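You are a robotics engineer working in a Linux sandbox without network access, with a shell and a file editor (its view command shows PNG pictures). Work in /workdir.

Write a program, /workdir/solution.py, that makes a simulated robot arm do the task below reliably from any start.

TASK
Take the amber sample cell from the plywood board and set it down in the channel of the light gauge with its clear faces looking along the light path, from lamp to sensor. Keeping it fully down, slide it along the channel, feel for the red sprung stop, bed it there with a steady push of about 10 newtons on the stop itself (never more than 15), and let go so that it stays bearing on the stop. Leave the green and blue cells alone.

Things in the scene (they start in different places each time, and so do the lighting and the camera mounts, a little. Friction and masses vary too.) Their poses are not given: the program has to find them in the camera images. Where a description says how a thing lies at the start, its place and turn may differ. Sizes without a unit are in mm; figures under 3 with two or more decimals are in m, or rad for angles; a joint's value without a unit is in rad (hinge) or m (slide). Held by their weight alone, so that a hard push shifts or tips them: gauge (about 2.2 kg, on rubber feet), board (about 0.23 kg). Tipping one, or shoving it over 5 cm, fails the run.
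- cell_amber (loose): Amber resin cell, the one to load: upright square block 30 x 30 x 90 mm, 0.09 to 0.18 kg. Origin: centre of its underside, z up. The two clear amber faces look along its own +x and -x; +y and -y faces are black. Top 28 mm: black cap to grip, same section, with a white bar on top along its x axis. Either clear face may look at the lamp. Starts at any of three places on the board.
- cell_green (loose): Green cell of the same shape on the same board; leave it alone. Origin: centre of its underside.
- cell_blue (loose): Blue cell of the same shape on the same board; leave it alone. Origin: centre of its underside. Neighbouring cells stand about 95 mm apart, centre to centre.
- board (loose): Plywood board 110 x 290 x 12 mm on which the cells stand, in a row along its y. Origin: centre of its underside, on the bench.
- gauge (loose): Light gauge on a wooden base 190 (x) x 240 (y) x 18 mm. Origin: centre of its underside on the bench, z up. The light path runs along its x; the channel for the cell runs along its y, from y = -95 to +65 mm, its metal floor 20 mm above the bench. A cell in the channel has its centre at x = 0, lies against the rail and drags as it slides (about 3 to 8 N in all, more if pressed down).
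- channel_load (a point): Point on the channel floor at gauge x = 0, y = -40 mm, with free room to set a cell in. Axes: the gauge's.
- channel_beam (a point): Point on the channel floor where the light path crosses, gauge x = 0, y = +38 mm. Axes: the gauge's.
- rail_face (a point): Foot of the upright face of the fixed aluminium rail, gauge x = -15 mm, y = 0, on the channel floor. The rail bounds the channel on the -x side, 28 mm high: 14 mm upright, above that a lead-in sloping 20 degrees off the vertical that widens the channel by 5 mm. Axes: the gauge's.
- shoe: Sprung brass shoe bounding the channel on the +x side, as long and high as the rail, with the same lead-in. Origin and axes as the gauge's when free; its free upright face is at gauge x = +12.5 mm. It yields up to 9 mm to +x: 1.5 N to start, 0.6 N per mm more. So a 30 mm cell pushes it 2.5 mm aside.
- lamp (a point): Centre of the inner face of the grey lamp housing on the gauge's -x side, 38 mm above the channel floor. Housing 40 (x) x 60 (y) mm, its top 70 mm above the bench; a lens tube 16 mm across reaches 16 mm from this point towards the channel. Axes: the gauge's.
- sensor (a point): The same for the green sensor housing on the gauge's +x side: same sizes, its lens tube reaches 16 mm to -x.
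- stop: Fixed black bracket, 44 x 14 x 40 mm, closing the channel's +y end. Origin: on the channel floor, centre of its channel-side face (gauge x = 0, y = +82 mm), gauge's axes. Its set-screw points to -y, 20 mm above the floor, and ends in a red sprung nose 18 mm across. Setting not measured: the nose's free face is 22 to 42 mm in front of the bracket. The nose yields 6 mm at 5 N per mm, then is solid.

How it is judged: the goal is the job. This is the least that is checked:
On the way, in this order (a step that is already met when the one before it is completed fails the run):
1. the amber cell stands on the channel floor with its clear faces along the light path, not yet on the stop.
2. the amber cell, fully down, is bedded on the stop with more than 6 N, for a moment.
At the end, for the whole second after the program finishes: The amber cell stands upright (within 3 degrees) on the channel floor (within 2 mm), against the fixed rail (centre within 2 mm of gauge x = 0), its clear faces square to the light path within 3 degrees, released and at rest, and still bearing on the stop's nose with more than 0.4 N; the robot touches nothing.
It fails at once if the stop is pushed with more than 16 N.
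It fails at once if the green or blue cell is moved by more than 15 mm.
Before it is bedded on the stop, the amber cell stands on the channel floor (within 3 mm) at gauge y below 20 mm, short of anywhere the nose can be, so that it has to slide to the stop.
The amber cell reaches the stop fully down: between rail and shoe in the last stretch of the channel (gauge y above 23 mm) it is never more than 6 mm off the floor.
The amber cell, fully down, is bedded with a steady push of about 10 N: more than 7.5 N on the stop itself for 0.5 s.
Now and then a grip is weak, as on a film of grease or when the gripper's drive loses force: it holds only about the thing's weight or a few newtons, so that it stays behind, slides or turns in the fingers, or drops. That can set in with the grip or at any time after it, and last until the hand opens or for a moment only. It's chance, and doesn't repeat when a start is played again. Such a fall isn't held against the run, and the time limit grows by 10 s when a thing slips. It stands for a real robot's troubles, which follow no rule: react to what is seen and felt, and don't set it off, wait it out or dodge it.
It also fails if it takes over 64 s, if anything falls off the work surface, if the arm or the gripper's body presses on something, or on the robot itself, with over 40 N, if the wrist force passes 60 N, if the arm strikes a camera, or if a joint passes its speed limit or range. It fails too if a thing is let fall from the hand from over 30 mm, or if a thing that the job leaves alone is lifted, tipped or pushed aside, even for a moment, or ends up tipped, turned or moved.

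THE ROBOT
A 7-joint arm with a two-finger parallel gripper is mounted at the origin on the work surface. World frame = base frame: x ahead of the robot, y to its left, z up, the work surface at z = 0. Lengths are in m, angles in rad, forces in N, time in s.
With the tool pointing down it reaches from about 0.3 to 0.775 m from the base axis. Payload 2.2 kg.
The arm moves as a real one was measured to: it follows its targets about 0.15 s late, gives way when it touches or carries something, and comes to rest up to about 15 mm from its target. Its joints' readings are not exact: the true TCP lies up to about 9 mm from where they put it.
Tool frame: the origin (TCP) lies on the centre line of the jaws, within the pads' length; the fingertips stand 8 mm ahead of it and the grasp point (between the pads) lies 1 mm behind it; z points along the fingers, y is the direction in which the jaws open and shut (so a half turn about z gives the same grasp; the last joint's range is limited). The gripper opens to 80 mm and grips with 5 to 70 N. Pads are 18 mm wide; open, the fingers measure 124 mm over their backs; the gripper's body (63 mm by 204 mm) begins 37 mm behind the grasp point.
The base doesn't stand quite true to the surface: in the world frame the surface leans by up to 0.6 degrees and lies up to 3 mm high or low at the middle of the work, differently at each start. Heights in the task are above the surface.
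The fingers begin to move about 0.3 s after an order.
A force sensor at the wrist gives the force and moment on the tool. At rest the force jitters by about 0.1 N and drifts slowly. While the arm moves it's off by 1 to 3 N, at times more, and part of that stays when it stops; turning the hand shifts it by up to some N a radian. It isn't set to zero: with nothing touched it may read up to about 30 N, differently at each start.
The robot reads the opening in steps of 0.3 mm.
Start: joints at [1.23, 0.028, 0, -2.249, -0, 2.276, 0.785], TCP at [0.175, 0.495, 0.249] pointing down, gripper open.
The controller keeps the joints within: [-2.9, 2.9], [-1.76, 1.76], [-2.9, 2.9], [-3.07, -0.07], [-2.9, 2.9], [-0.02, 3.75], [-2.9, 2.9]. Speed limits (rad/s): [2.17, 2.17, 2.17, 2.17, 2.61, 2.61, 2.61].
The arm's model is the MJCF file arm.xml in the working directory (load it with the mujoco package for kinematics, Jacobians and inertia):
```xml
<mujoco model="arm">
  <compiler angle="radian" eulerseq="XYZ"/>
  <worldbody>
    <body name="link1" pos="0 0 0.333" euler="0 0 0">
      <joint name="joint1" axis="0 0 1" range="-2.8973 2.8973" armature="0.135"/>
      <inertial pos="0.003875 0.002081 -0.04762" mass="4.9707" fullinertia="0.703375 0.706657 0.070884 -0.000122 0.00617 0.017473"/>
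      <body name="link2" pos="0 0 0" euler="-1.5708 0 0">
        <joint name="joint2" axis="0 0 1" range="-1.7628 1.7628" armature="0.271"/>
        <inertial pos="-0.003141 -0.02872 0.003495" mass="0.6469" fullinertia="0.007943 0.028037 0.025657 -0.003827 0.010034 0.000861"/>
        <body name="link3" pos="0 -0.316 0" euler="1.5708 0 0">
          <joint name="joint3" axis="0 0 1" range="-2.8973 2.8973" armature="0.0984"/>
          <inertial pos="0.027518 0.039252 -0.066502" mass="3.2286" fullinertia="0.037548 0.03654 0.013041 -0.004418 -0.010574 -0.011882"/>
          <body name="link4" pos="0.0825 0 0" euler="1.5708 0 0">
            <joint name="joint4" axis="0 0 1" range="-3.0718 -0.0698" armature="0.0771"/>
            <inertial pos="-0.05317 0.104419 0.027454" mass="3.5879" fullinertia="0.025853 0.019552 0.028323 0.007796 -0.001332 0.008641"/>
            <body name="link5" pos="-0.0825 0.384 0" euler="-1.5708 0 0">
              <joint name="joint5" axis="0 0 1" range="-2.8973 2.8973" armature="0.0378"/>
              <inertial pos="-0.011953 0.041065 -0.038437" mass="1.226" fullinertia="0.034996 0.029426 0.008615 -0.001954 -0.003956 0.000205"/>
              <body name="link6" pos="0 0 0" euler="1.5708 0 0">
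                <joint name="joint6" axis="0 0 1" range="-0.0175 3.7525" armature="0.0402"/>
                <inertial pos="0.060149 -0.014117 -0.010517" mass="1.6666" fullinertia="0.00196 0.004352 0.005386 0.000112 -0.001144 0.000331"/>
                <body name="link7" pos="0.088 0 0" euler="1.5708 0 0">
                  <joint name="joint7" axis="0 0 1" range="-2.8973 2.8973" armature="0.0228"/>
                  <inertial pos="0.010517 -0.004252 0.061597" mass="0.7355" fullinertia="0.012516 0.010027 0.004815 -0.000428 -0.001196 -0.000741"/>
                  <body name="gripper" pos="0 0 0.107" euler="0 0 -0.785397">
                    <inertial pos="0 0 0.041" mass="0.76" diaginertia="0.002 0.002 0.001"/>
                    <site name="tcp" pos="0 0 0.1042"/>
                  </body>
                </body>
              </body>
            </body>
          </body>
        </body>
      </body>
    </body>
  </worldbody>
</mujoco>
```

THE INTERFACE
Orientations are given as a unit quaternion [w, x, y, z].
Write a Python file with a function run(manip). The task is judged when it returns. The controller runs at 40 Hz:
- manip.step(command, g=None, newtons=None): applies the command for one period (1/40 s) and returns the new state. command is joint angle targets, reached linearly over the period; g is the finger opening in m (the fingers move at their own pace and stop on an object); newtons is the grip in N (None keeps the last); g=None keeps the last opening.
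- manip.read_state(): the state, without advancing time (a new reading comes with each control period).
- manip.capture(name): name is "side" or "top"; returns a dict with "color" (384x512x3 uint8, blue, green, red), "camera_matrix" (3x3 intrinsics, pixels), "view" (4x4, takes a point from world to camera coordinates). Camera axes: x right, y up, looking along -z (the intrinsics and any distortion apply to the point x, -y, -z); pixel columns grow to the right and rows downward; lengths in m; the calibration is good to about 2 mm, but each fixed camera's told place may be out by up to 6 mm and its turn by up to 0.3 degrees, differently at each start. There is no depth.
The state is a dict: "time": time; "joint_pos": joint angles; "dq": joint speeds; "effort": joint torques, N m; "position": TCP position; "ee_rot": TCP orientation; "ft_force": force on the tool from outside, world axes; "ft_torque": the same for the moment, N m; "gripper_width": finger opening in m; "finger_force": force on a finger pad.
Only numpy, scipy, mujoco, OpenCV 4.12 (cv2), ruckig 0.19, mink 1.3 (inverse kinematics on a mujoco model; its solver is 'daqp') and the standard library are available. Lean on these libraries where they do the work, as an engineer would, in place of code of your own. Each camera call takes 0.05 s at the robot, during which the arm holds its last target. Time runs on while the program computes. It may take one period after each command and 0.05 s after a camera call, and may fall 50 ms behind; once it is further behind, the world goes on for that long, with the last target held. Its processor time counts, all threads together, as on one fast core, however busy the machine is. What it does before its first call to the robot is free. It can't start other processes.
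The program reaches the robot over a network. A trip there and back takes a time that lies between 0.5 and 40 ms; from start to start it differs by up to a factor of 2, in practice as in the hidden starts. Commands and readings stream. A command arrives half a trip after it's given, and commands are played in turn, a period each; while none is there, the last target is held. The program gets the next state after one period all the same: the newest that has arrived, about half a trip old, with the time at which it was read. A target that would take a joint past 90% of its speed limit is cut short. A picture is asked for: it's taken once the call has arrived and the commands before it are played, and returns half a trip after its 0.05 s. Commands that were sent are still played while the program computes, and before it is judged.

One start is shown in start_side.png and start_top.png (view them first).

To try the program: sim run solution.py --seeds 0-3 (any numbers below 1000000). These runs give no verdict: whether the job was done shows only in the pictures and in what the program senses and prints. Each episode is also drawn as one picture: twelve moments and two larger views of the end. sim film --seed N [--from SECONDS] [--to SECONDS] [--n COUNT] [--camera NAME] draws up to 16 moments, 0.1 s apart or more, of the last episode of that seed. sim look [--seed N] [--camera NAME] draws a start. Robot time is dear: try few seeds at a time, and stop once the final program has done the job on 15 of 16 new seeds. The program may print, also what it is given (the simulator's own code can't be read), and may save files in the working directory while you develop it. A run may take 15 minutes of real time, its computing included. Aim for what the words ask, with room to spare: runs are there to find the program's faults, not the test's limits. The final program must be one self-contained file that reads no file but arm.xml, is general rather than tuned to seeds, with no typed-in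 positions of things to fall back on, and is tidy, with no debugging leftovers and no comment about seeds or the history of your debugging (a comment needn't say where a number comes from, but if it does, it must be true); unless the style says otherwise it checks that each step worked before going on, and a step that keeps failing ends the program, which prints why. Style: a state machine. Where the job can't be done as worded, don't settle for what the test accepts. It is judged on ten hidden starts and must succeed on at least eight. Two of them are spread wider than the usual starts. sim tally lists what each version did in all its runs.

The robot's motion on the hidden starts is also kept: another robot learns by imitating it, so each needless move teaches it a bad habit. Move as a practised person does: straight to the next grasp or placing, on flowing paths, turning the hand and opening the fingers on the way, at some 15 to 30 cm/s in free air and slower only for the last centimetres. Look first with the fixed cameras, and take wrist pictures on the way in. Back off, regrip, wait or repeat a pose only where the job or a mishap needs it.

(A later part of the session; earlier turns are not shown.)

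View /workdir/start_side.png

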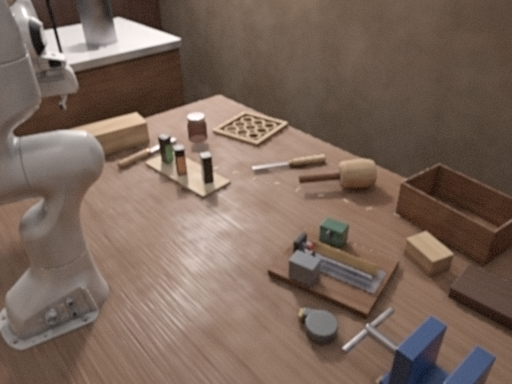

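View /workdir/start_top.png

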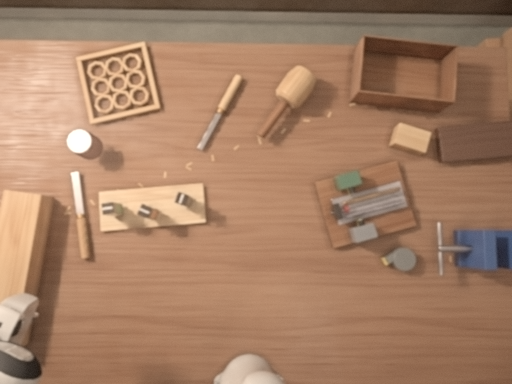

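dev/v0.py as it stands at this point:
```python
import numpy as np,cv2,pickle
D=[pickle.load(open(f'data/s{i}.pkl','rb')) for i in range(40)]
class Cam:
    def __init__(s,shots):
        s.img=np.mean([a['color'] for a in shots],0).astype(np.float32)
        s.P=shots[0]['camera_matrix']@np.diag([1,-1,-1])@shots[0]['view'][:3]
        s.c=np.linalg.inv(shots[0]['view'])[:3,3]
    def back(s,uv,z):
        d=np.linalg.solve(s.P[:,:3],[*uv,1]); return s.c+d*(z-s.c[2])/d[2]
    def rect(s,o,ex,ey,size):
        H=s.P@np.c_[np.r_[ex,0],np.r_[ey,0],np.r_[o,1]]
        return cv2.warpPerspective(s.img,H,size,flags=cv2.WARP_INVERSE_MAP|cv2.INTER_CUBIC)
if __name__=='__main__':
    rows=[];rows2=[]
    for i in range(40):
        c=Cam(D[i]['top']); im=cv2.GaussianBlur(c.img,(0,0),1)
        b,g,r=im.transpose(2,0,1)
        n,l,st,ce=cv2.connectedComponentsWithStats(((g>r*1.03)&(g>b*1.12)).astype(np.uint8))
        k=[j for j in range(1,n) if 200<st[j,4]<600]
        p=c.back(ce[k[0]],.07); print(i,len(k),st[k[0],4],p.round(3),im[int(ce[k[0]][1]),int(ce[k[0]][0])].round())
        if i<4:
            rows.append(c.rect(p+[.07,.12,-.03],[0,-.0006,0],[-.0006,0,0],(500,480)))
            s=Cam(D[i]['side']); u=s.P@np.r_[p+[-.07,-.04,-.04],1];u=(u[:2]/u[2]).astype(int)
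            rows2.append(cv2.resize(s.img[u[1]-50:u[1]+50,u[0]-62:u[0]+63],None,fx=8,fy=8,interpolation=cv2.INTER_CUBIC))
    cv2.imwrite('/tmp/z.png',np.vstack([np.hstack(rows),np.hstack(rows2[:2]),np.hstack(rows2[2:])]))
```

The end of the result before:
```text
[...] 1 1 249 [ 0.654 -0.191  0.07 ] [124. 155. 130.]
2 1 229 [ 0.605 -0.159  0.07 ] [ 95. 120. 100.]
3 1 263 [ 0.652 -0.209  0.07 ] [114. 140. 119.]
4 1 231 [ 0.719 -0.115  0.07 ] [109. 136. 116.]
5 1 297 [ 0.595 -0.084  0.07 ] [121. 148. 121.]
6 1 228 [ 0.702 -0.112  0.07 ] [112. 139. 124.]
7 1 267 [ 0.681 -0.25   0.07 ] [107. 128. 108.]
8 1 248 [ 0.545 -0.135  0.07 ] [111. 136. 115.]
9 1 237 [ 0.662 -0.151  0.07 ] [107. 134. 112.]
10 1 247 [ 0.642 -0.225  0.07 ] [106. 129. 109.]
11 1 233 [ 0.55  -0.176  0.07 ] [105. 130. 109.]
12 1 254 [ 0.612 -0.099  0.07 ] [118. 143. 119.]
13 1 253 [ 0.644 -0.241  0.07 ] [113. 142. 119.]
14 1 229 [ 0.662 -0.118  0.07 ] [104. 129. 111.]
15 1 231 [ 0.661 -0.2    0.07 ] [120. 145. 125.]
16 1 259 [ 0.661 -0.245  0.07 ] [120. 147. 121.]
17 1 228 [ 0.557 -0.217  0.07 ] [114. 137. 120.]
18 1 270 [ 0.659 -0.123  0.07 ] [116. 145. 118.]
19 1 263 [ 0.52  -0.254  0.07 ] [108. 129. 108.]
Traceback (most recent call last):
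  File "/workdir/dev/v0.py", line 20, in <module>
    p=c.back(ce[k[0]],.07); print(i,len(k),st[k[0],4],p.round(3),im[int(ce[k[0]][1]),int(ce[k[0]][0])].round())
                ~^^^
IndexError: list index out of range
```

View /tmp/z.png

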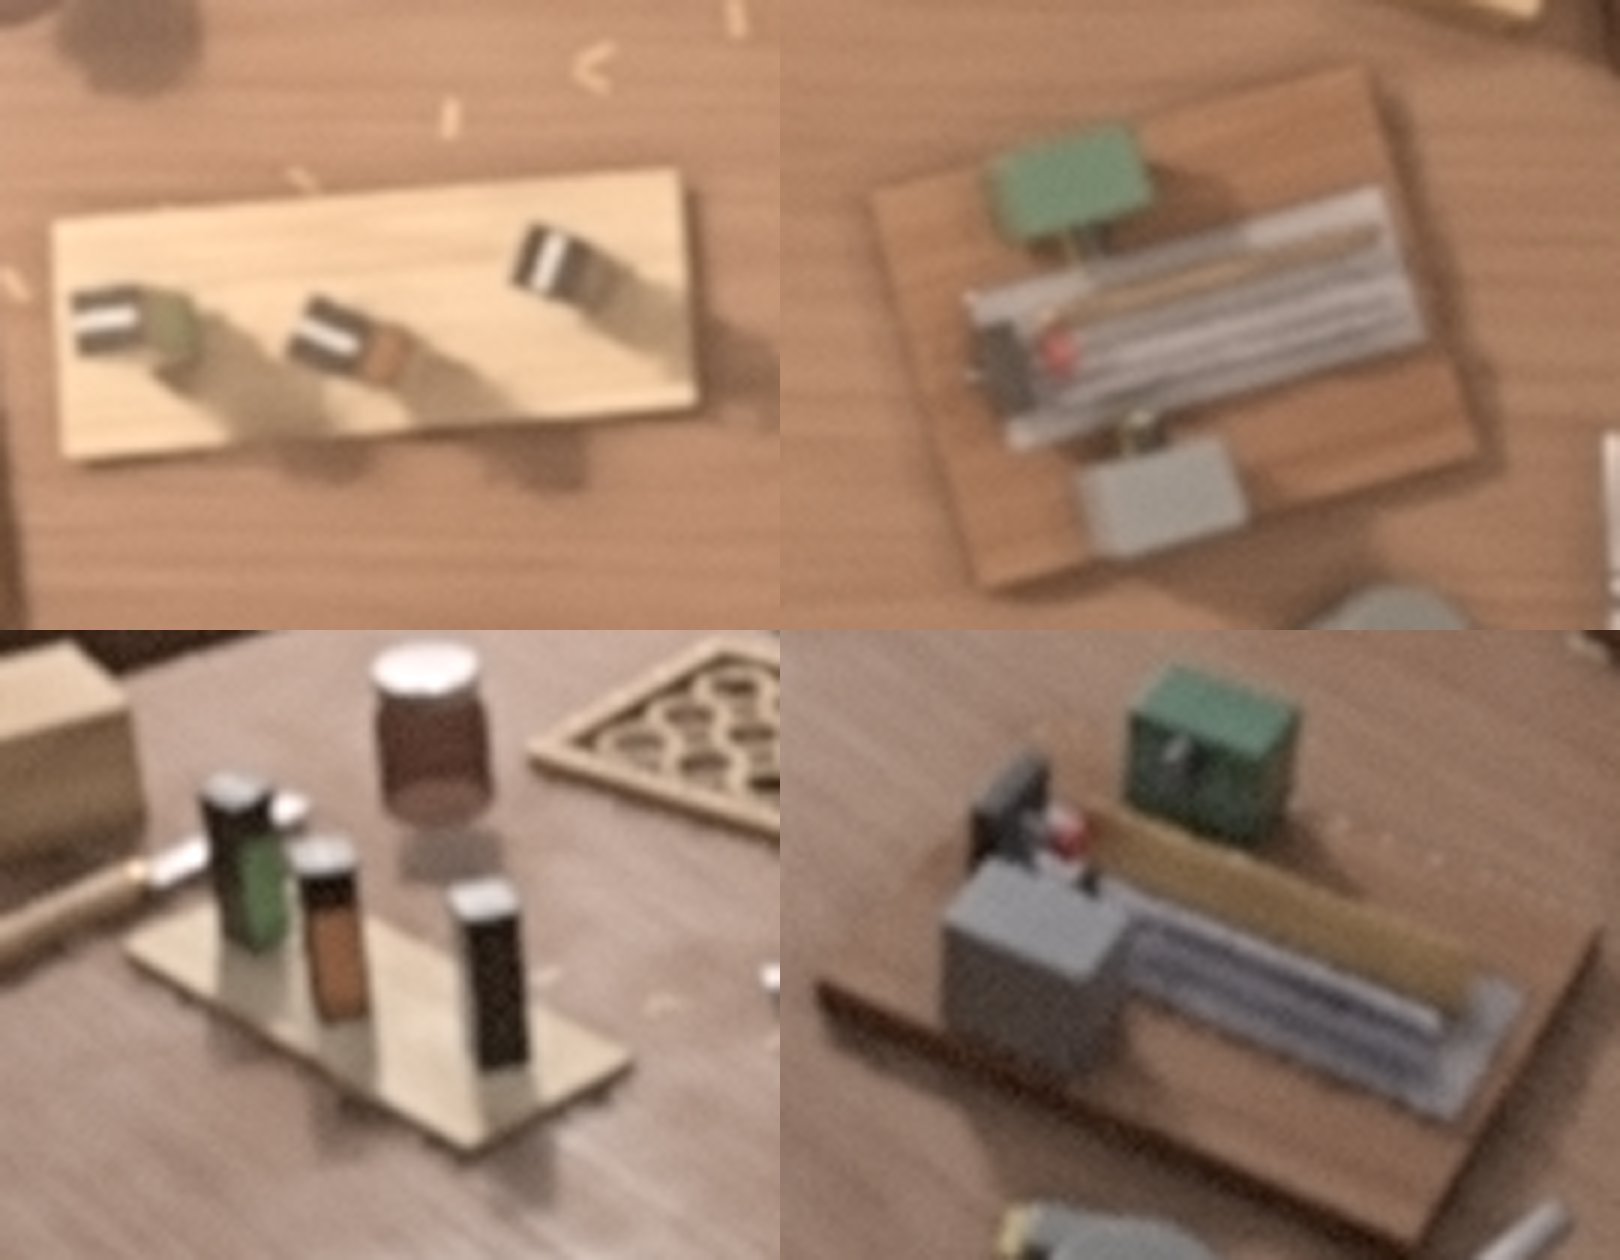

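```bash
cd /workdir; sed -i 's/    for i in range(40):/    for i in range(4):/' dev/v0.py; python3 dev/v0.py; python3 - <<'E'
import sys; sys.path.insert(0,'dev')
from v0 import *
cv2.imwrite('/tmp/top.png',np.vstack([np.hstack([D[16+r*4+k]['top'][0]['color'][70:300,30:450] for k in range(4)]) for r in range(6)]))
E
```

View /tmp/z.png

View /tmp/top.png

```text
0 1 264 [ 0.594 -0.236  0.07 ] [112. 138. 118.]
1 1 249 [ 0.654 -0.191  0.07 ] [124. 155. 130.]
2 1 229 [ 0.605 -0.159  0.07 ] [ 95. 120. 100.]
3 1 263 [ 0.652 -0.209  0.07 ] [114. 140. 119.]
[ WARN:0@0.207] global loadsave.cpp:1063 imwrite_ Unsupported depth image for selected encoder is fallbacked to CV_8U.
```

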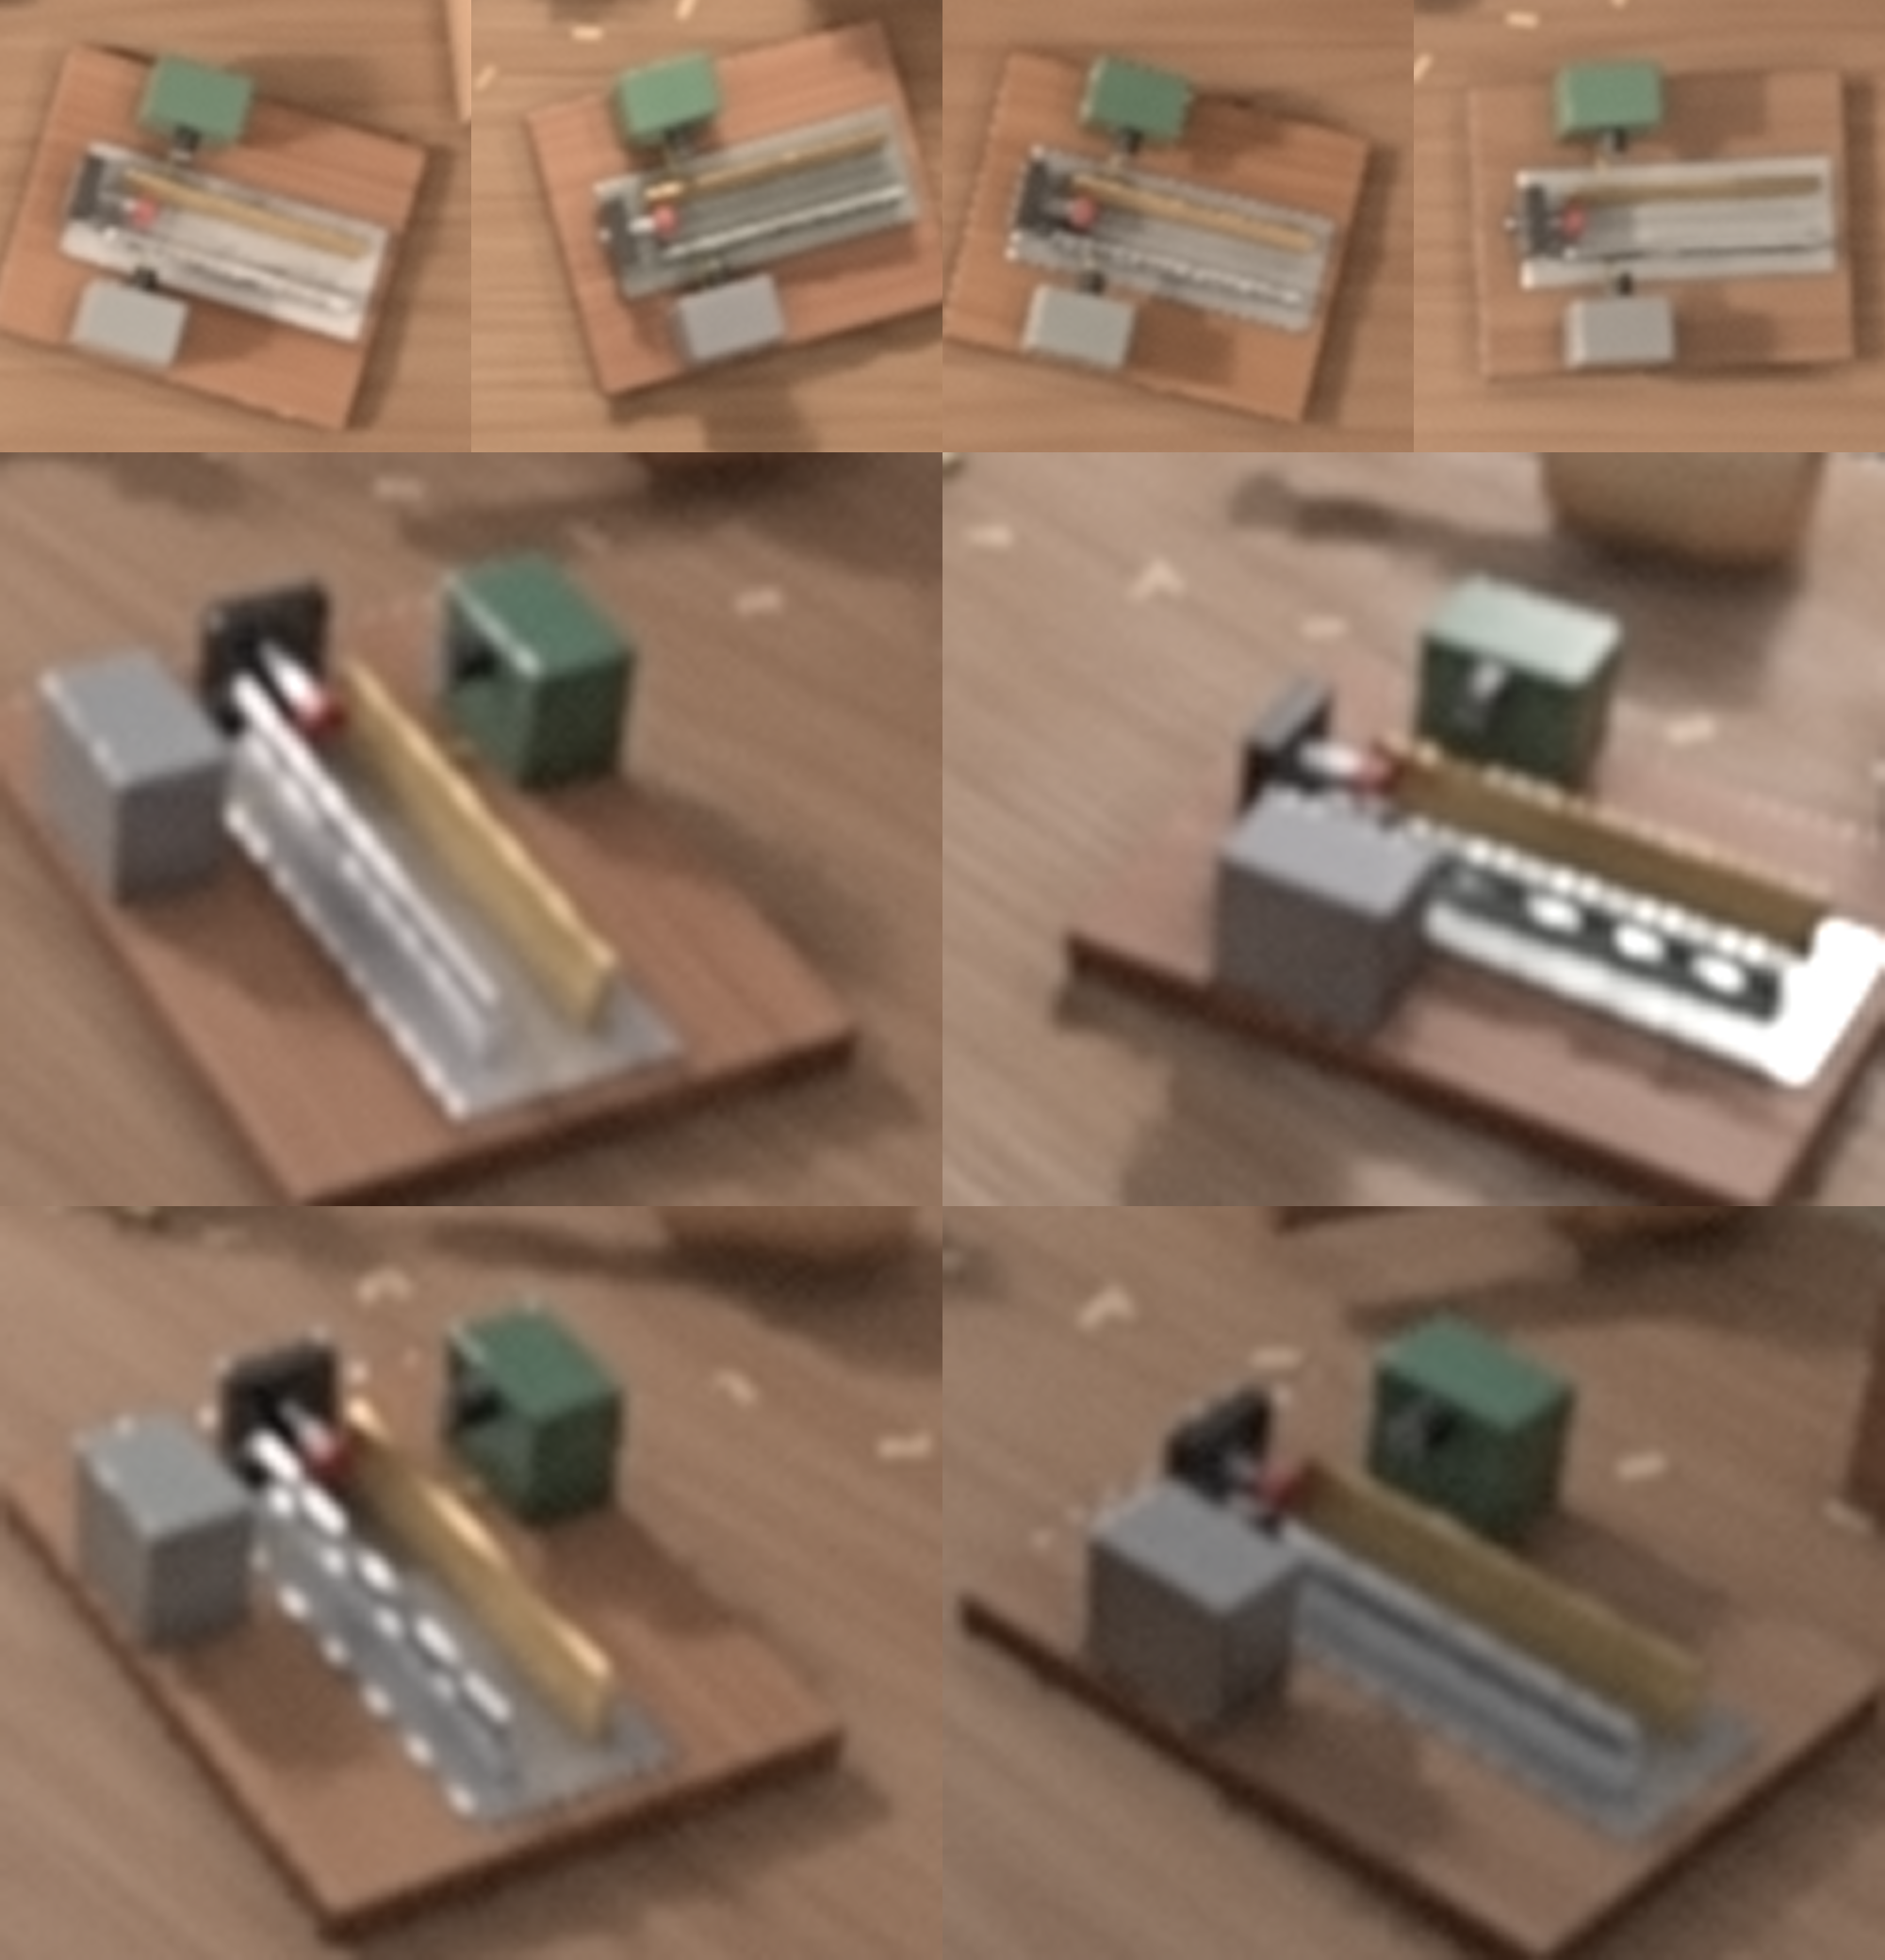

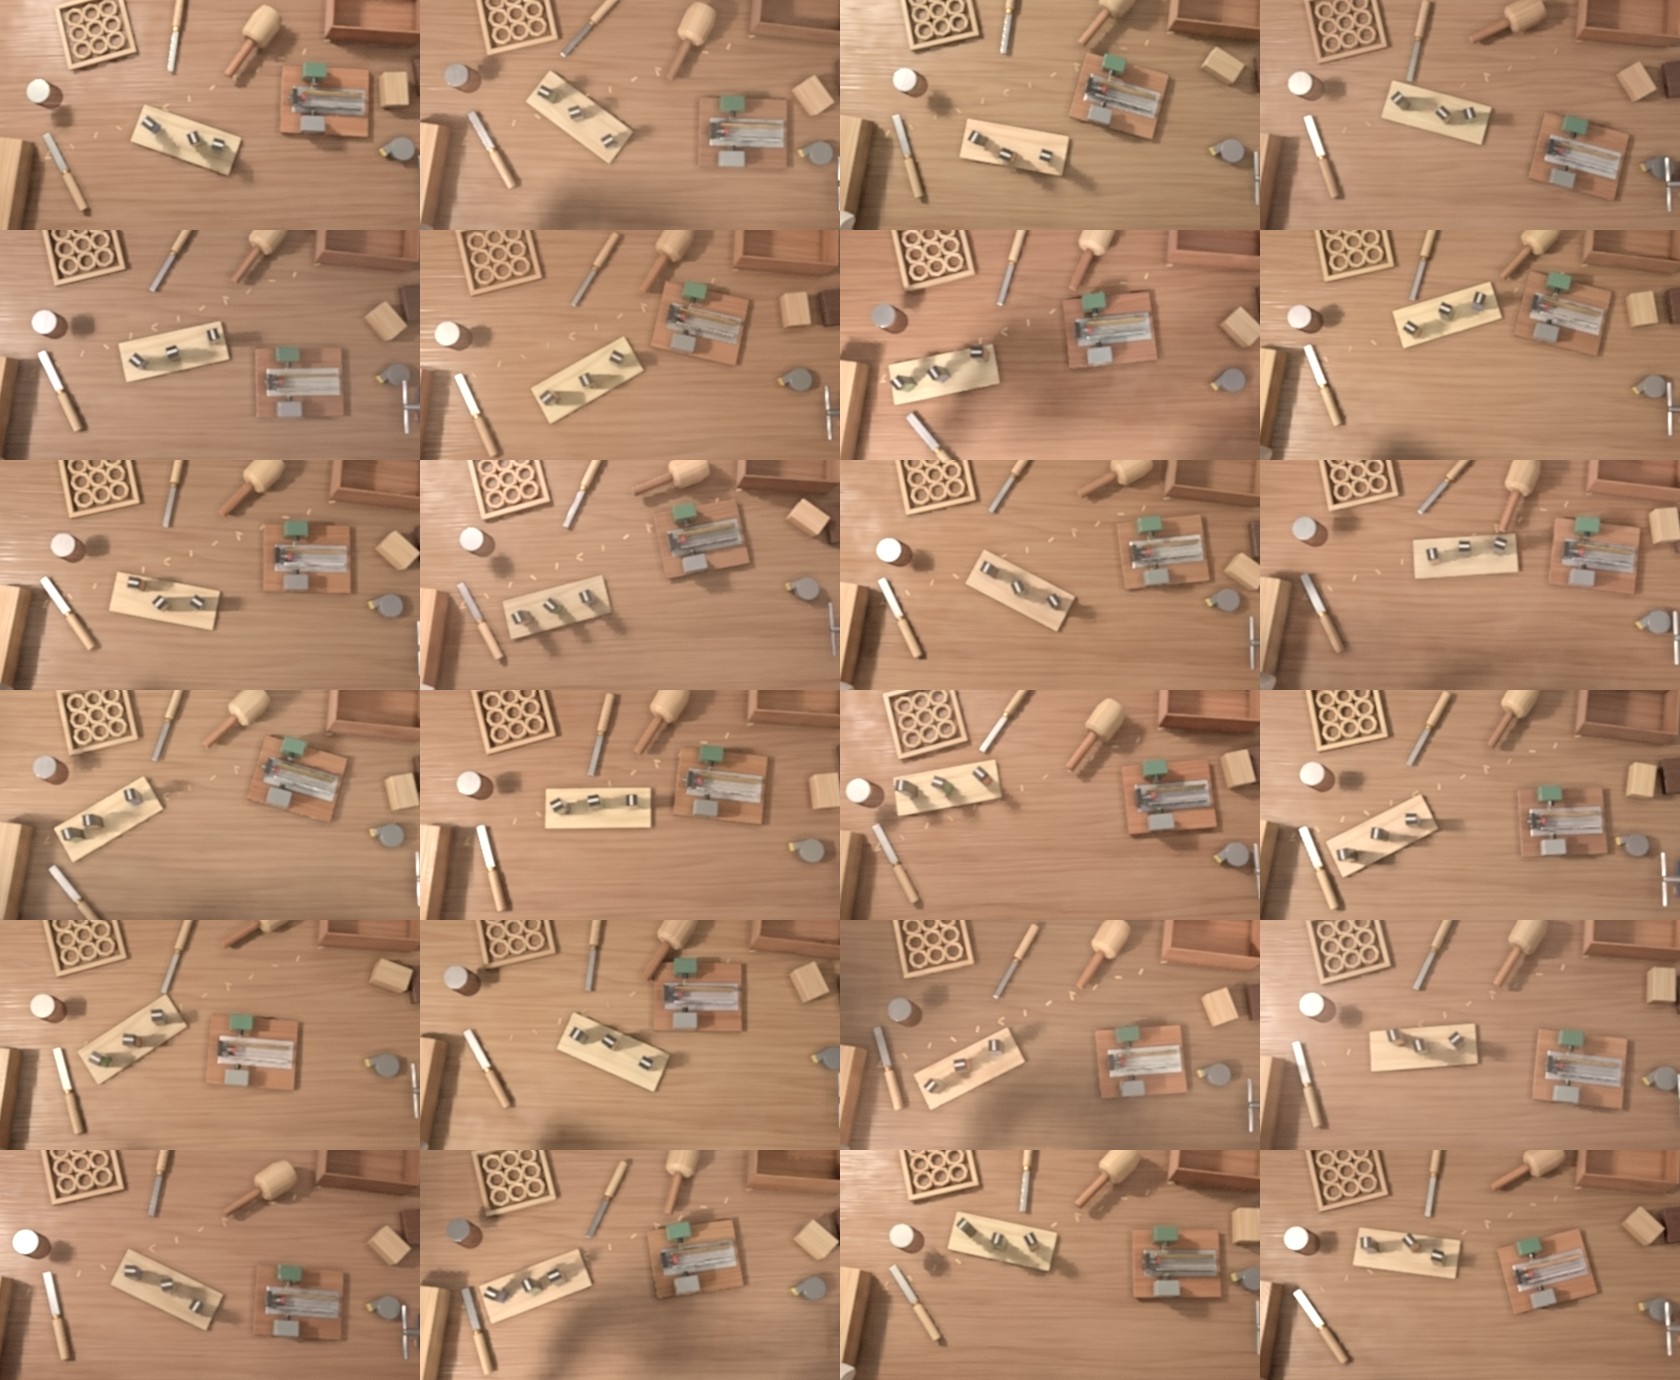

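```bash
cd /workdir; cat > dev/vis.py <<'E'
import itertools
import cv2
import numpy as np
from scipy.spatial.transform import Rotation

MM = 1e-3
UP = np.array([0.0, 0.0, 1.0])
CELL_HALF, CELL_HEIGHT, CAP_HEIGHT = 15 * MM, 90 * MM, 28 * MM
BOARD_TOP, FLOOR, RAIL_HEIGHT, HOUSING_TOP = 12 * MM, 20 * MM, 28 * MM, 70 * MM


def rot(vector):
    return cv2.Rodrigues(np.asarray(vector, float))[0]


def rotvec(matrix):
    return Rotation.from_matrix(matrix).as_rotvec()


def yawed(angle):
    return rot(angle * UP)


def box(x0, x1, y0, y1, z0, z1, lean=0.0):
    """Faces -x, +x, -y, +y, -z, +z of a box given in mm, its top shifted in x by `lean`."""
    corners = np.array([[x + lean * (z == z1), y, z] for x in (x0, x1) for y in (y0, y1) for z in (z0, z1)]) * MM
    return corners[[[0, 1, 3, 2], [4, 6, 7, 5], [0, 4, 5, 1], [2, 3, 7, 6], [0, 2, 6, 4], [1, 5, 7, 3]]]


def gauge_model(hx=52, px0=-36, px1=38, py0=-105, py1=95, rt=5, st=5, hy=38, bz=2):
    return [box(-95, 95, -120, 120, bz, 18), box(px0, px1, py0, py1, 18, 20)[5:],
            box(hx, hx + 40, hy-30, hy+30, 18, 70), box(-hx - 40, -hx, hy-30, hy+30, 18, 70),
            box(hx - 16, hx, 31, 45, 51, 65), box(-hx, 16 - hx, 31, 45, 51, 65),
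            box(-22, 22, 82, 96, 20, 60),
            np.r_[box(-15 - rt, -15, -95, 65, 20, 34)[:4], box(-15 - rt, -15, -95, 65, 34, 48, -5)],
            np.r_[box(12.5, 12.5 + st, -95, 65, 20, 34)[:4], box(12.5, 12.5 + st, -95, 65, 34, 48, 5)]]

GAUGE = gauge_model()
def cell_model(bl=13, bw=3.5):
    return [np.r_[box(-15, 15, -15, 15, 0, 62)[:5], box(-15, 15, -15, 15, 62, 90)[[0, 1, 2, 3, 5]]],
        box(-bl, bl, -bw, bw, 89, 90.3)[5:]]
CELL = cell_model()
BOARD = [box(-55, 55, -145, 145, 0, 12)]


def placed(model, position, rotation):
    return [solid @ rotation.T + position for solid in model]


class View:
    """A picture together with the camera that took it."""
    BLUR = 0.9

    def __init__(self, shot):
        self.image = shot["color"].astype(np.float32)
        self.pose = shot["view"][:3]
        self.matrix = shot["camera_matrix"] @ np.diag([1.0, -1.0, -1.0]) @ self.pose
        self.centre = np.linalg.inv(shot["view"])[:3, 3]

    def project(self, points):
        p = points @ self.matrix[:, :3].T + self.matrix[:, 3]
        return p[..., :2] / p[..., 2:]

    def ray(self, pixel):
        d = np.linalg.solve(self.matrix[:, :3], [*pixel, 1.0])
        return d / np.linalg.norm(d)

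    def at_height(self, pixel, z):
        d = self.ray(pixel)
        return self.centre + d * (z - self.centre[2]) / d[2]

    def sample(self, channel, points):
        uv = self.project(points).astype(np.float32)
        return cv2.remap(channel, uv[..., 0], uv[..., 1], cv2.INTER_LINEAR, borderMode=cv2.BORDER_REPLICATE)

    def far_first(self, solids):
        return sorted(solids, key=lambda s: -np.linalg.norm((s.mean((0, 1)) - self.centre)[:2]))

    def pixels_around(self, solids, margin):
        mask = np.zeros(self.image.shape[:2], np.uint8)
        for solid in solids:
            hull = cv2.convexHull(self.project(solid.reshape(-1, 3)).round().astype(np.int32))
            cv2.fillConvexPoly(mask, hull, 1)
        rows, cols = np.nonzero(cv2.dilate(mask, cv2.getStructuringElement(cv2.MORPH_ELLIPSE, (2 * margin + 1,) * 2)))
        return np.array([cols, rows, np.ones_like(rows)], np.float32), (rows, cols)

    def render(self, solids, pixels, blur):
        """The share of each pixel taken by each face; the last row is what is left to the background."""
        quads = self.project(np.concatenate(solids))
        edges = np.roll(quads, -1, 1) - quads
        normals = edges[..., ::-1] * [1, -1] / (np.linalg.norm(edges, axis=2, keepdims=True) + 1e-9)
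        lines = (np.dstack([normals, -(normals * quads).sum(2)]) * 0.85 / blur).astype(np.float32)
        facing = (normals[:, 0] * edges[:, 1]).sum(1) > 0
        inside = np.tanh(lines[facing].reshape(-1, 3) @ pixels).reshape(-1, 4, pixels.shape[1])
        shares = np.zeros((len(quads) + 1, pixels.shape[1]), np.float32)
        shares[:-1][facing] = np.maximum(inside[:, 0] + inside[:, 2], 0) * np.maximum(inside[:, 1] + inside[:, 3], 0) / 4
        shares[-1] = 1
        end = len(quads)
        for solid in reversed(solids):
            layer = shares[end - len(solid):end]
            layer *= shares[-1]
            shares[-1] = np.maximum(shares[-1] - layer.sum(0), 0)
            end -= len(solid)
        return shares

    def fit(self, scene, guess, steps, region, blurs, margin=4, backdrop=None):
        """Adjust the parameters of scene(parameters) until its flat-coloured faces match the picture."""
        x, steps = np.array(guess, float), np.asarray(steps, float)
        pixels, index = self.pixels_around(region, margin)
        ramps = (pixels[:2] - pixels[:2].mean(1, keepdims=True)) / 20
        weights = np.ones(pixels.shape[1], np.float32)
        for extra in blurs:
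            smooth = lambda image: (cv2.GaussianBlur(image, (0, 0), extra) if extra else image)[index]
            seen, blur = smooth(self.image), np.hypot(self.BLUR, extra)
            behind = 0 * seen if backdrop is None else smooth(backdrop)

            def basis(parameters):
                shares = self.render(scene(parameters), pixels, blur)
                return np.vstack([shares, shares[-1] * ramps]), shares[-1][:, None] * behind

            shares, through = basis(x)
            weighted = shares * weights
            solver = np.linalg.inv(weighted @ shares.T + 0.02 * np.eye(len(shares))).astype(np.float32)
            colours = solver @ (weighted @ (seen - through))
            drawn = shares.T @ colours + through
            slopes = []
            for delta in np.diag(steps):
                moved, moved_through = basis(x + 0.1 * delta)
                slope = (moved.T @ colours + moved_through - drawn) / 0.1
                slopes.append(slope - shares.T @ (solver @ (weighted @ slope)))
            error = seen - drawn
            size = (error ** 2).sum(1)
            weights = 1 / (1 + size / (4 * np.median(size) + 30))
            jac = np.array(slopes).reshape(len(x), -1)
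            jw = jac * np.repeat(weights, 3)
            x += steps * np.clip(1.3 * np.linalg.solve(jw @ jac.T + 10 * np.eye(len(x)), jw @ error.ravel()), -4, 4)
        return x, colours, shares, np.sqrt(size.mean())


def grid(xs, ys, z):
    return np.stack(np.meshgrid(xs, ys, [z], indexing="ij"), -1)[:, :, 0]


def gauge_scene(view, model=None):
    model = model or GAUGE
    def scene(p):
        solids = placed(model, [p[0], p[1], 0], yawed(p[2]))
        eye = yawed(-p[2]) @ (view.centre - [p[0], p[1], 0])
        order = [2, 4, 8, 6, 7, 5, 3]
        order = [2, 4, 6, 8, 7, 5, 3] if eye[0] < 0 else [3, 5, 6, 7, 8, 4, 2]
        return solids[:2] + [solids[i] for i in order]
    return scene


def spot_gauge(top):
    b, g, r = cv2.split(top.image + 1)
    green = cv2.blur((g - np.maximum(r, b)) / (r + g + b), (13, 13))
    sensor = top.at_height(cv2.minMaxLoc(green)[3], HOUSING_TOP) * [1, 1, 0]
    warm = (r - b) / (r + g + b)
    span = lambda a, b: np.linspace(a, b, 8) * MM
    patches = [(grid(span(-87, -57), span(13, 63), HOUSING_TOP), -1), (grid(span(-30, 5), span(-95, 85), FLOOR), -1),
               (grid(span(-85, -45), span(-110, -20), FLOOR), 1), (grid(span(45, 85), span(-110, -20), FLOOR), 1)]
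    best = []
    for yaw in np.radians(np.arange(-180, 180, 2)):
        turn = yawed(yaw)
        origin = sensor - turn @ [72 * MM, 38 * MM, 0]
        best.append((sum(sign * top.sample(warm, p @ turn.T + origin).mean() for p, sign in patches), *origin[:2], yaw))
    return np.array(max(best)[1:]), max(best)[0]


def best_turn(plan, pitch, reach, pattern, count):
    """Match pattern(u, v) at `count` turns: the best score and turn at every place of the plan view."""
    n = int(reach / pitch)
    offsets = grid(np.arange(-n, n + 1) * pitch, np.arange(-n, n + 1) * pitch, 0)
    turns = np.arange(count) * np.pi / count
    padded = cv2.copyMakeBorder(plan, n, n, n, n, cv2.BORDER_REPLICATE)
    scores = []
    for turn in turns:
        u, v, _ = np.abs(offsets @ yawed(turn)).transpose(2, 0, 1) / MM
        scores.append(pattern(lambda mask: cv2.filter2D(plan, -1, (mask / mask.sum()).astype(np.float32)), *(offsets @ yawed(turn)).transpose(2, 0, 1)[:2] / MM))
    return np.max(scores, 0), turns[np.argmax(scores, 0)]


def spot_board(top):
    pitch = 6 * MM
    points = grid(np.arange(0.2, 0.9, pitch), np.arange(-0.65, 0.65, pitch), BOARD_TOP)
    plan = top.sample(cv2.blur(np.log(top.image[..., 1] + 1), (2, 2)), points)
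    plan = cv2.morphologyEx(plan, cv2.MORPH_CLOSE, np.ones((1, 1)))

    def pattern(mean, u, v):
        long, short = abs(v) < 140, abs(u) < 50
        sides = [(s * u - 55, long) for s in (-1, 1)] + [(s * v - 145, short) for s in (-1, 1)]
        steps = [mean((abs(d + 8) < 7) & along) - mean((abs(d - 8) < 7) & along) for d, along in sides]
        return np.mean(steps, 0) + np.min(steps, 0)

    score, turn = best_turn(plan, pitch, 170 * MM, pattern, 36)
    at = np.unravel_index(score.argmax(), score.shape)
    return np.array([*points[at][:2], turn[at]]), score.max()


def spot_caps(top, centre, reach, height, count, allowed=None):
    pitch = 1.5 * MM
    span = np.arange(-reach, reach, pitch)
    points = grid(centre[0] + span, centre[1] + span, height)
    b, g, r = cv2.split(top.sample(top.image, points) + 1)

    def pattern(mean, u, v):
        bar, left, right = (mean((abs(u) < 11) & (abs(v - at) < 2.5)) for at in (0, -10, 10))
        return bar - np.maximum(left, right)

    score, turn = best_turn(np.log(b), pitch, 18 * MM, pattern, 12)
    score -= 2 * cv2.blur((r - b) / (r + g + b), (13, 13))
    if allowed:
        score[~allowed(points)] = -1
    caps = []
    for _ in range(count):
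        at = np.unravel_index(score.argmax(), score.shape)
        caps.append([*points[at][:2], turn[at], score[at]])
        score[np.linalg.norm(points - points[at], axis=2) < 28 * MM] = -1
    return np.array(caps)
E
cat > dev/t1.py <<'E'
import sys,pickle,time; sys.path.insert(0,'dev')
from vis import *
np.set_printoptions(precision=3,suppress=True,linewidth=200)
out=[]
for i in range(40):
    d=pickle.load(open(f'data/s{i}.pkl','rb')); top,side=View(d['top'][0]),View(d['side'][0])
    t=[time.process_time()]
    g,gs=spot_gauge(top); t.append(time.process_time())
    b,bs=spot_board(top); t.append(time.process_time())
    on=lambda p:(abs((p-[*b[:2],0])@yawed(b[2]))[...,:2]<[.055,.145]).all(-1)
    c=spot_caps(top,b,.16,.102,4,on); t.append(time.process_time())
    sc=gauge_scene(top); gt,_,_,e1=top.fit(sc,g,[MM,MM,.01],sc(g),[2,1,1,0,0,0]); t.append(time.process_time())
    sc=gauge_scene(side); gsd,_,_,e2=side.fit(sc,gt,[MM,MM,.01],sc(gt),[3,3,2,2,1,1,0,0,0],margin=6); t.append(time.process_time())
    print(i,'%.2f %.2f'%(gs,bs),c[:,3],(gt-g)*[1e3,1e3,57.3],(gsd-gt)*[1e3,1e3,57.3],'%.0f %.0f'%(e1,e2),np.diff(t))
    out.append((gt,gsd,b,c))
pickle.dump(out,open('data/fit.pkl','wb'))
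E
OMP_NUM_THREADS=1 OPENBLAS_NUM_THREADS=1 python3 dev/t1.py
```

```text
0 0.31 0.76 [0.772 0.763 0.73  0.152] [-1.056 -0.457 -0.717] [-8.609 -4.149 -0.054] 30 34 [0.017 0.382 0.06  0.08  0.126]
1 0.29 0.78 [0.618 0.564 0.516 0.014] [-1.256 -0.683 -2.459] [  1.83  -17.968  -0.015] 33 47 [0.015 0.387 0.064 0.058 0.1  ]
2 0.33 0.79 [0.746 0.744 0.665 0.159] [ 0.965 -0.511  0.024] [-2.137  4.138  0.238] 27 32 [0.014 0.39  0.06  0.043 0.106]
3 0.25 0.60 [0.687 0.674 0.633 0.092] [ 0.339 -2.659 -1.044] [-5.421  1.174 -0.086] 25 23 [0.014 0.401 0.058 0.065 0.099]
4 0.26 0.65 [0.876 0.723 0.623 0.058] [ 0.437 -2.361  0.178] [ 1.23  -0.327  0.134] 32 26 [0.014 0.398 0.058 0.056 0.067]
5 0.27 0.70 [0.746 0.677 0.629 0.215] [-0.581  0.106  0.536] [ 1.668 -2.111 -0.363] 31 42 [0.014 0.388 0.06  0.061 0.07 ]
6 0.28 0.60 [-0.145 -0.194 -0.195 -0.196] [ 0.329 -1.122 -0.468] [ 7.271  5.577 -0.197] 22 21 [0.014 0.386 0.059 0.062 0.09 ]
7 0.28 0.60 [ 0.678  0.672  0.573 -0.005] [ 3.329 -1.122  1.036] [-3.252  5.89  -0.455] 24 25 [0.014 0.385 0.058 0.061 0.105]
8 0.28 0.74 [0.824 0.679 0.661 0.271] [ 1.109 -6.844 -0.299] [-3.42  -5.191  0.163] 31 23 [0.013 0.397 0.067 0.068 0.112]
9 0.27 0.68 [0.727 0.672 0.514 0.086] [-0.232 -1.323 -0.477] [-12.732  -0.827  -0.009] 27 27 [0.014 0.39  0.06  0.065 0.115]
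10 0.30 0.67 [0.696 0.658 0.597 0.075] [-0.585 -2.186 -0.001] [-0.196  7.111 -0.051] 24 23 [0.014 0.412 0.062 0.064 0.145]
11 0.33 0.55 [ 0.809  0.691  0.617 -0.045] [-0.083 -3.139  0.271] [8.651 2.443 0.121] 28 27 [0.014 0.396 0.064 0.065 0.121]
12 0.31 0.58 [0.846 0.766 0.742 0.133] [ 0.716 -0.337 -0.743] [-1.97   3.425  0.583] 27 45 [0.014 0.406 0.058 0.067 0.077]
13 0.27 0.60 [0.539 0.523 0.403 0.32 ] [-2.104 -0.486 -0.422] [-8.686 -2.531  0.016] 24 27 [0.014 0.401 0.065 0.071 0.108]
14 0.28 0.79 [0.807 0.765 0.71  0.035] [-0.809 -0.534  0.597] [-0.523 -7.283  0.442] 26 23 [0.014 0.389 0.06  0.069 0.086]
15 0.26 0.41 [-0.006 -0.031 -0.031 -0.041] [1.944 0.718 0.346] [-8.471 -8.019 -0.296] 25 46 [0.017 0.407 0.06  0.07  0.095]
16 0.31 0.78 [0.808 0.778 0.648 0.075] [-1.357  0.911 -0.398] [10.292  6.44   0.303] 29 40 [0.014 0.381 0.062 0.064 0.13 ]
17 0.26 0.60 [0.632 0.585 0.553 0.078] [-1.259 -1.664 -0.44 ] [ 3.387 -5.385 -0.286] 25 26 [0.014 0.389 0.059 0.069 0.14 ]
18 0.28 0.73 [0.842 0.79  0.627 0.217] [-0.472  0.952 -0.316] [ 1.933  4.145 -0.365] 33 37 [0.013 0.386 0.058 0.069 0.087]
19 0.30 0.63 [0.72  0.68  0.535 0.097] [-0.527 -3.545 -0.638] [-3.039 -4.165 -0.079] 26 28 [0.016 0.394 0.06  0.076 0.159]
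20 0.23 0.70 [0.909 0.838 0.731 0.213] [-2.091 -8.199 -1.143] [0.854 5.413 0.436] 22 26 [0.016 0.398 0.064 0.061 0.138]
21 0.27 0.62 [0.576 0.481 0.452 0.218] [ 1.638  0.558 -0.033] [-14.578 -11.368  -0.006] 26 38 [0.015 0.4   0.063 0.062 0.088]
22 0.30 0.57 [0.96  0.765 0.691 0.094] [-0.904  1.535 -1.238] [-0.962  0.066 -0.201] 26 23 [0.015 0.407 0.062 0.075 0.085]
23 0.29 0.68 [0.799 0.74  0.724 0.15 ] [ 0.412 -2.128  1.013] [-7.127  4.915  0.055] 25 32 [0.014 0.416 0.061 0.065 0.089]
24 0.32 0.60 [0.803 0.796 0.716 0.076] [-0.264 -3.09   0.47 ] [  0.55  -13.21   -0.165] 27 25 [0.016 0.411 0.065 0.083 0.126]
25 0.25 0.56 [0.609 0.549 0.537 0.084] [0.125 1.221 1.637] [10.973  1.737 -0.402] 24 33 [0.015 0.409 0.064 0.076 0.096]
26 0.27 0.66 [0.724 0.628 0.553 0.088] [ 0.375 -1.514 -0.91 ] [ 7.295 -1.609  0.809] 27 26 [0.017 0.411 0.064 0.085 0.163]
27 0.29 0.64 [0.794 0.773 0.643 0.065] [ 2.078 -1.831  0.346] [-13.056   1.955  -0.522] 24 22 [0.015 0.429 0.064 0.071 0.15 ]
28 0.31 0.69 [0.586 0.53  0.487 0.042] [ 0.068 -1.581 -1.555] [-1.343 -4.784 -0.015] 28 32 [0.014 0.419 0.063 0.062 0.085]
29 0.30 0.91 [0.829 0.789 0.711 0.035] [ 0.705 -1.333 -1.707] [-3.287 -2.449 -0.01 ] 29 28 [0.014 0.415 0.069 0.092 0.127]
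30 0.32 0.59 [0.536 0.455 0.455 0.135] [-0.721 -0.138 -2.526] [6.546 0.169 0.23 ] 29 36 [0.016 0.426 0.07  0.109 0.206]
31 0.27 0.68 [0.7   0.559 0.503 0.319] [-0.062 -3.925 -0.544] [-16.242  -3.548   0.118] 25 23 [0.015 0.419 0.056 0.093 0.194]
32 0.29 0.49 [0.701 0.525 0.365 0.098] [-0.787  0.066 -0.079] [ 5.776 -3.683  0.119] 32 32 [0.019 0.444 0.068 0.092 0.117]
33 0.33 0.60 [0.865 0.835 0.707 0.088] [ 0.371 -2.735 -1.365] [-7.722 -8.892 -0.801] 32 29 [0.016 0.433 0.068 0.108 0.125]
34 0.27 0.67 [ 0.587  0.57   0.564 -0.046] [ 0.64  -4.048 -0.818] [-1.525  1.412 -0.439] 26 22 [0.016 0.419 0.066 0.076 0.187]
35 0.28 0.58 [0.552 0.549 0.434 0.09 ] [-0.04  -2.261  0.61 ] [-9.91  -4.092 -0.114] 24 27 [0.014 0.36  0.057 0.065 0.118]
36 0.33 0.59 [0.715 0.676 0.672 0.148] [-0.368 -3.971  0.273] [3.579 8.584 0.278] 24 26 [0.013 0.376 0.056 0.05  0.126]
37 0.30 0.57 [0.861 0.796 0.747 0.182] [ 1.665 -2.342 -1.19 ] [-6.335  2.953  0.359] 31 26 [0.013 0.361 0.056 0.055 0.074]
38 0.31 0.63 [0.68  0.519 0.411 0.099] [-0.764 -3.191 -0.772] [ 3.507  2.139 -0.018] 25 28 [0.013 0.359 0.056 0.065 0.126]
39 0.30 0.54 [0.844 0.715 0.503 0.128] [ 0.3   -2.957 -0.168] [-2.012 -3.966  0.142] 27 22 [0.013 0.357 0.055 0.049 0.104]
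```

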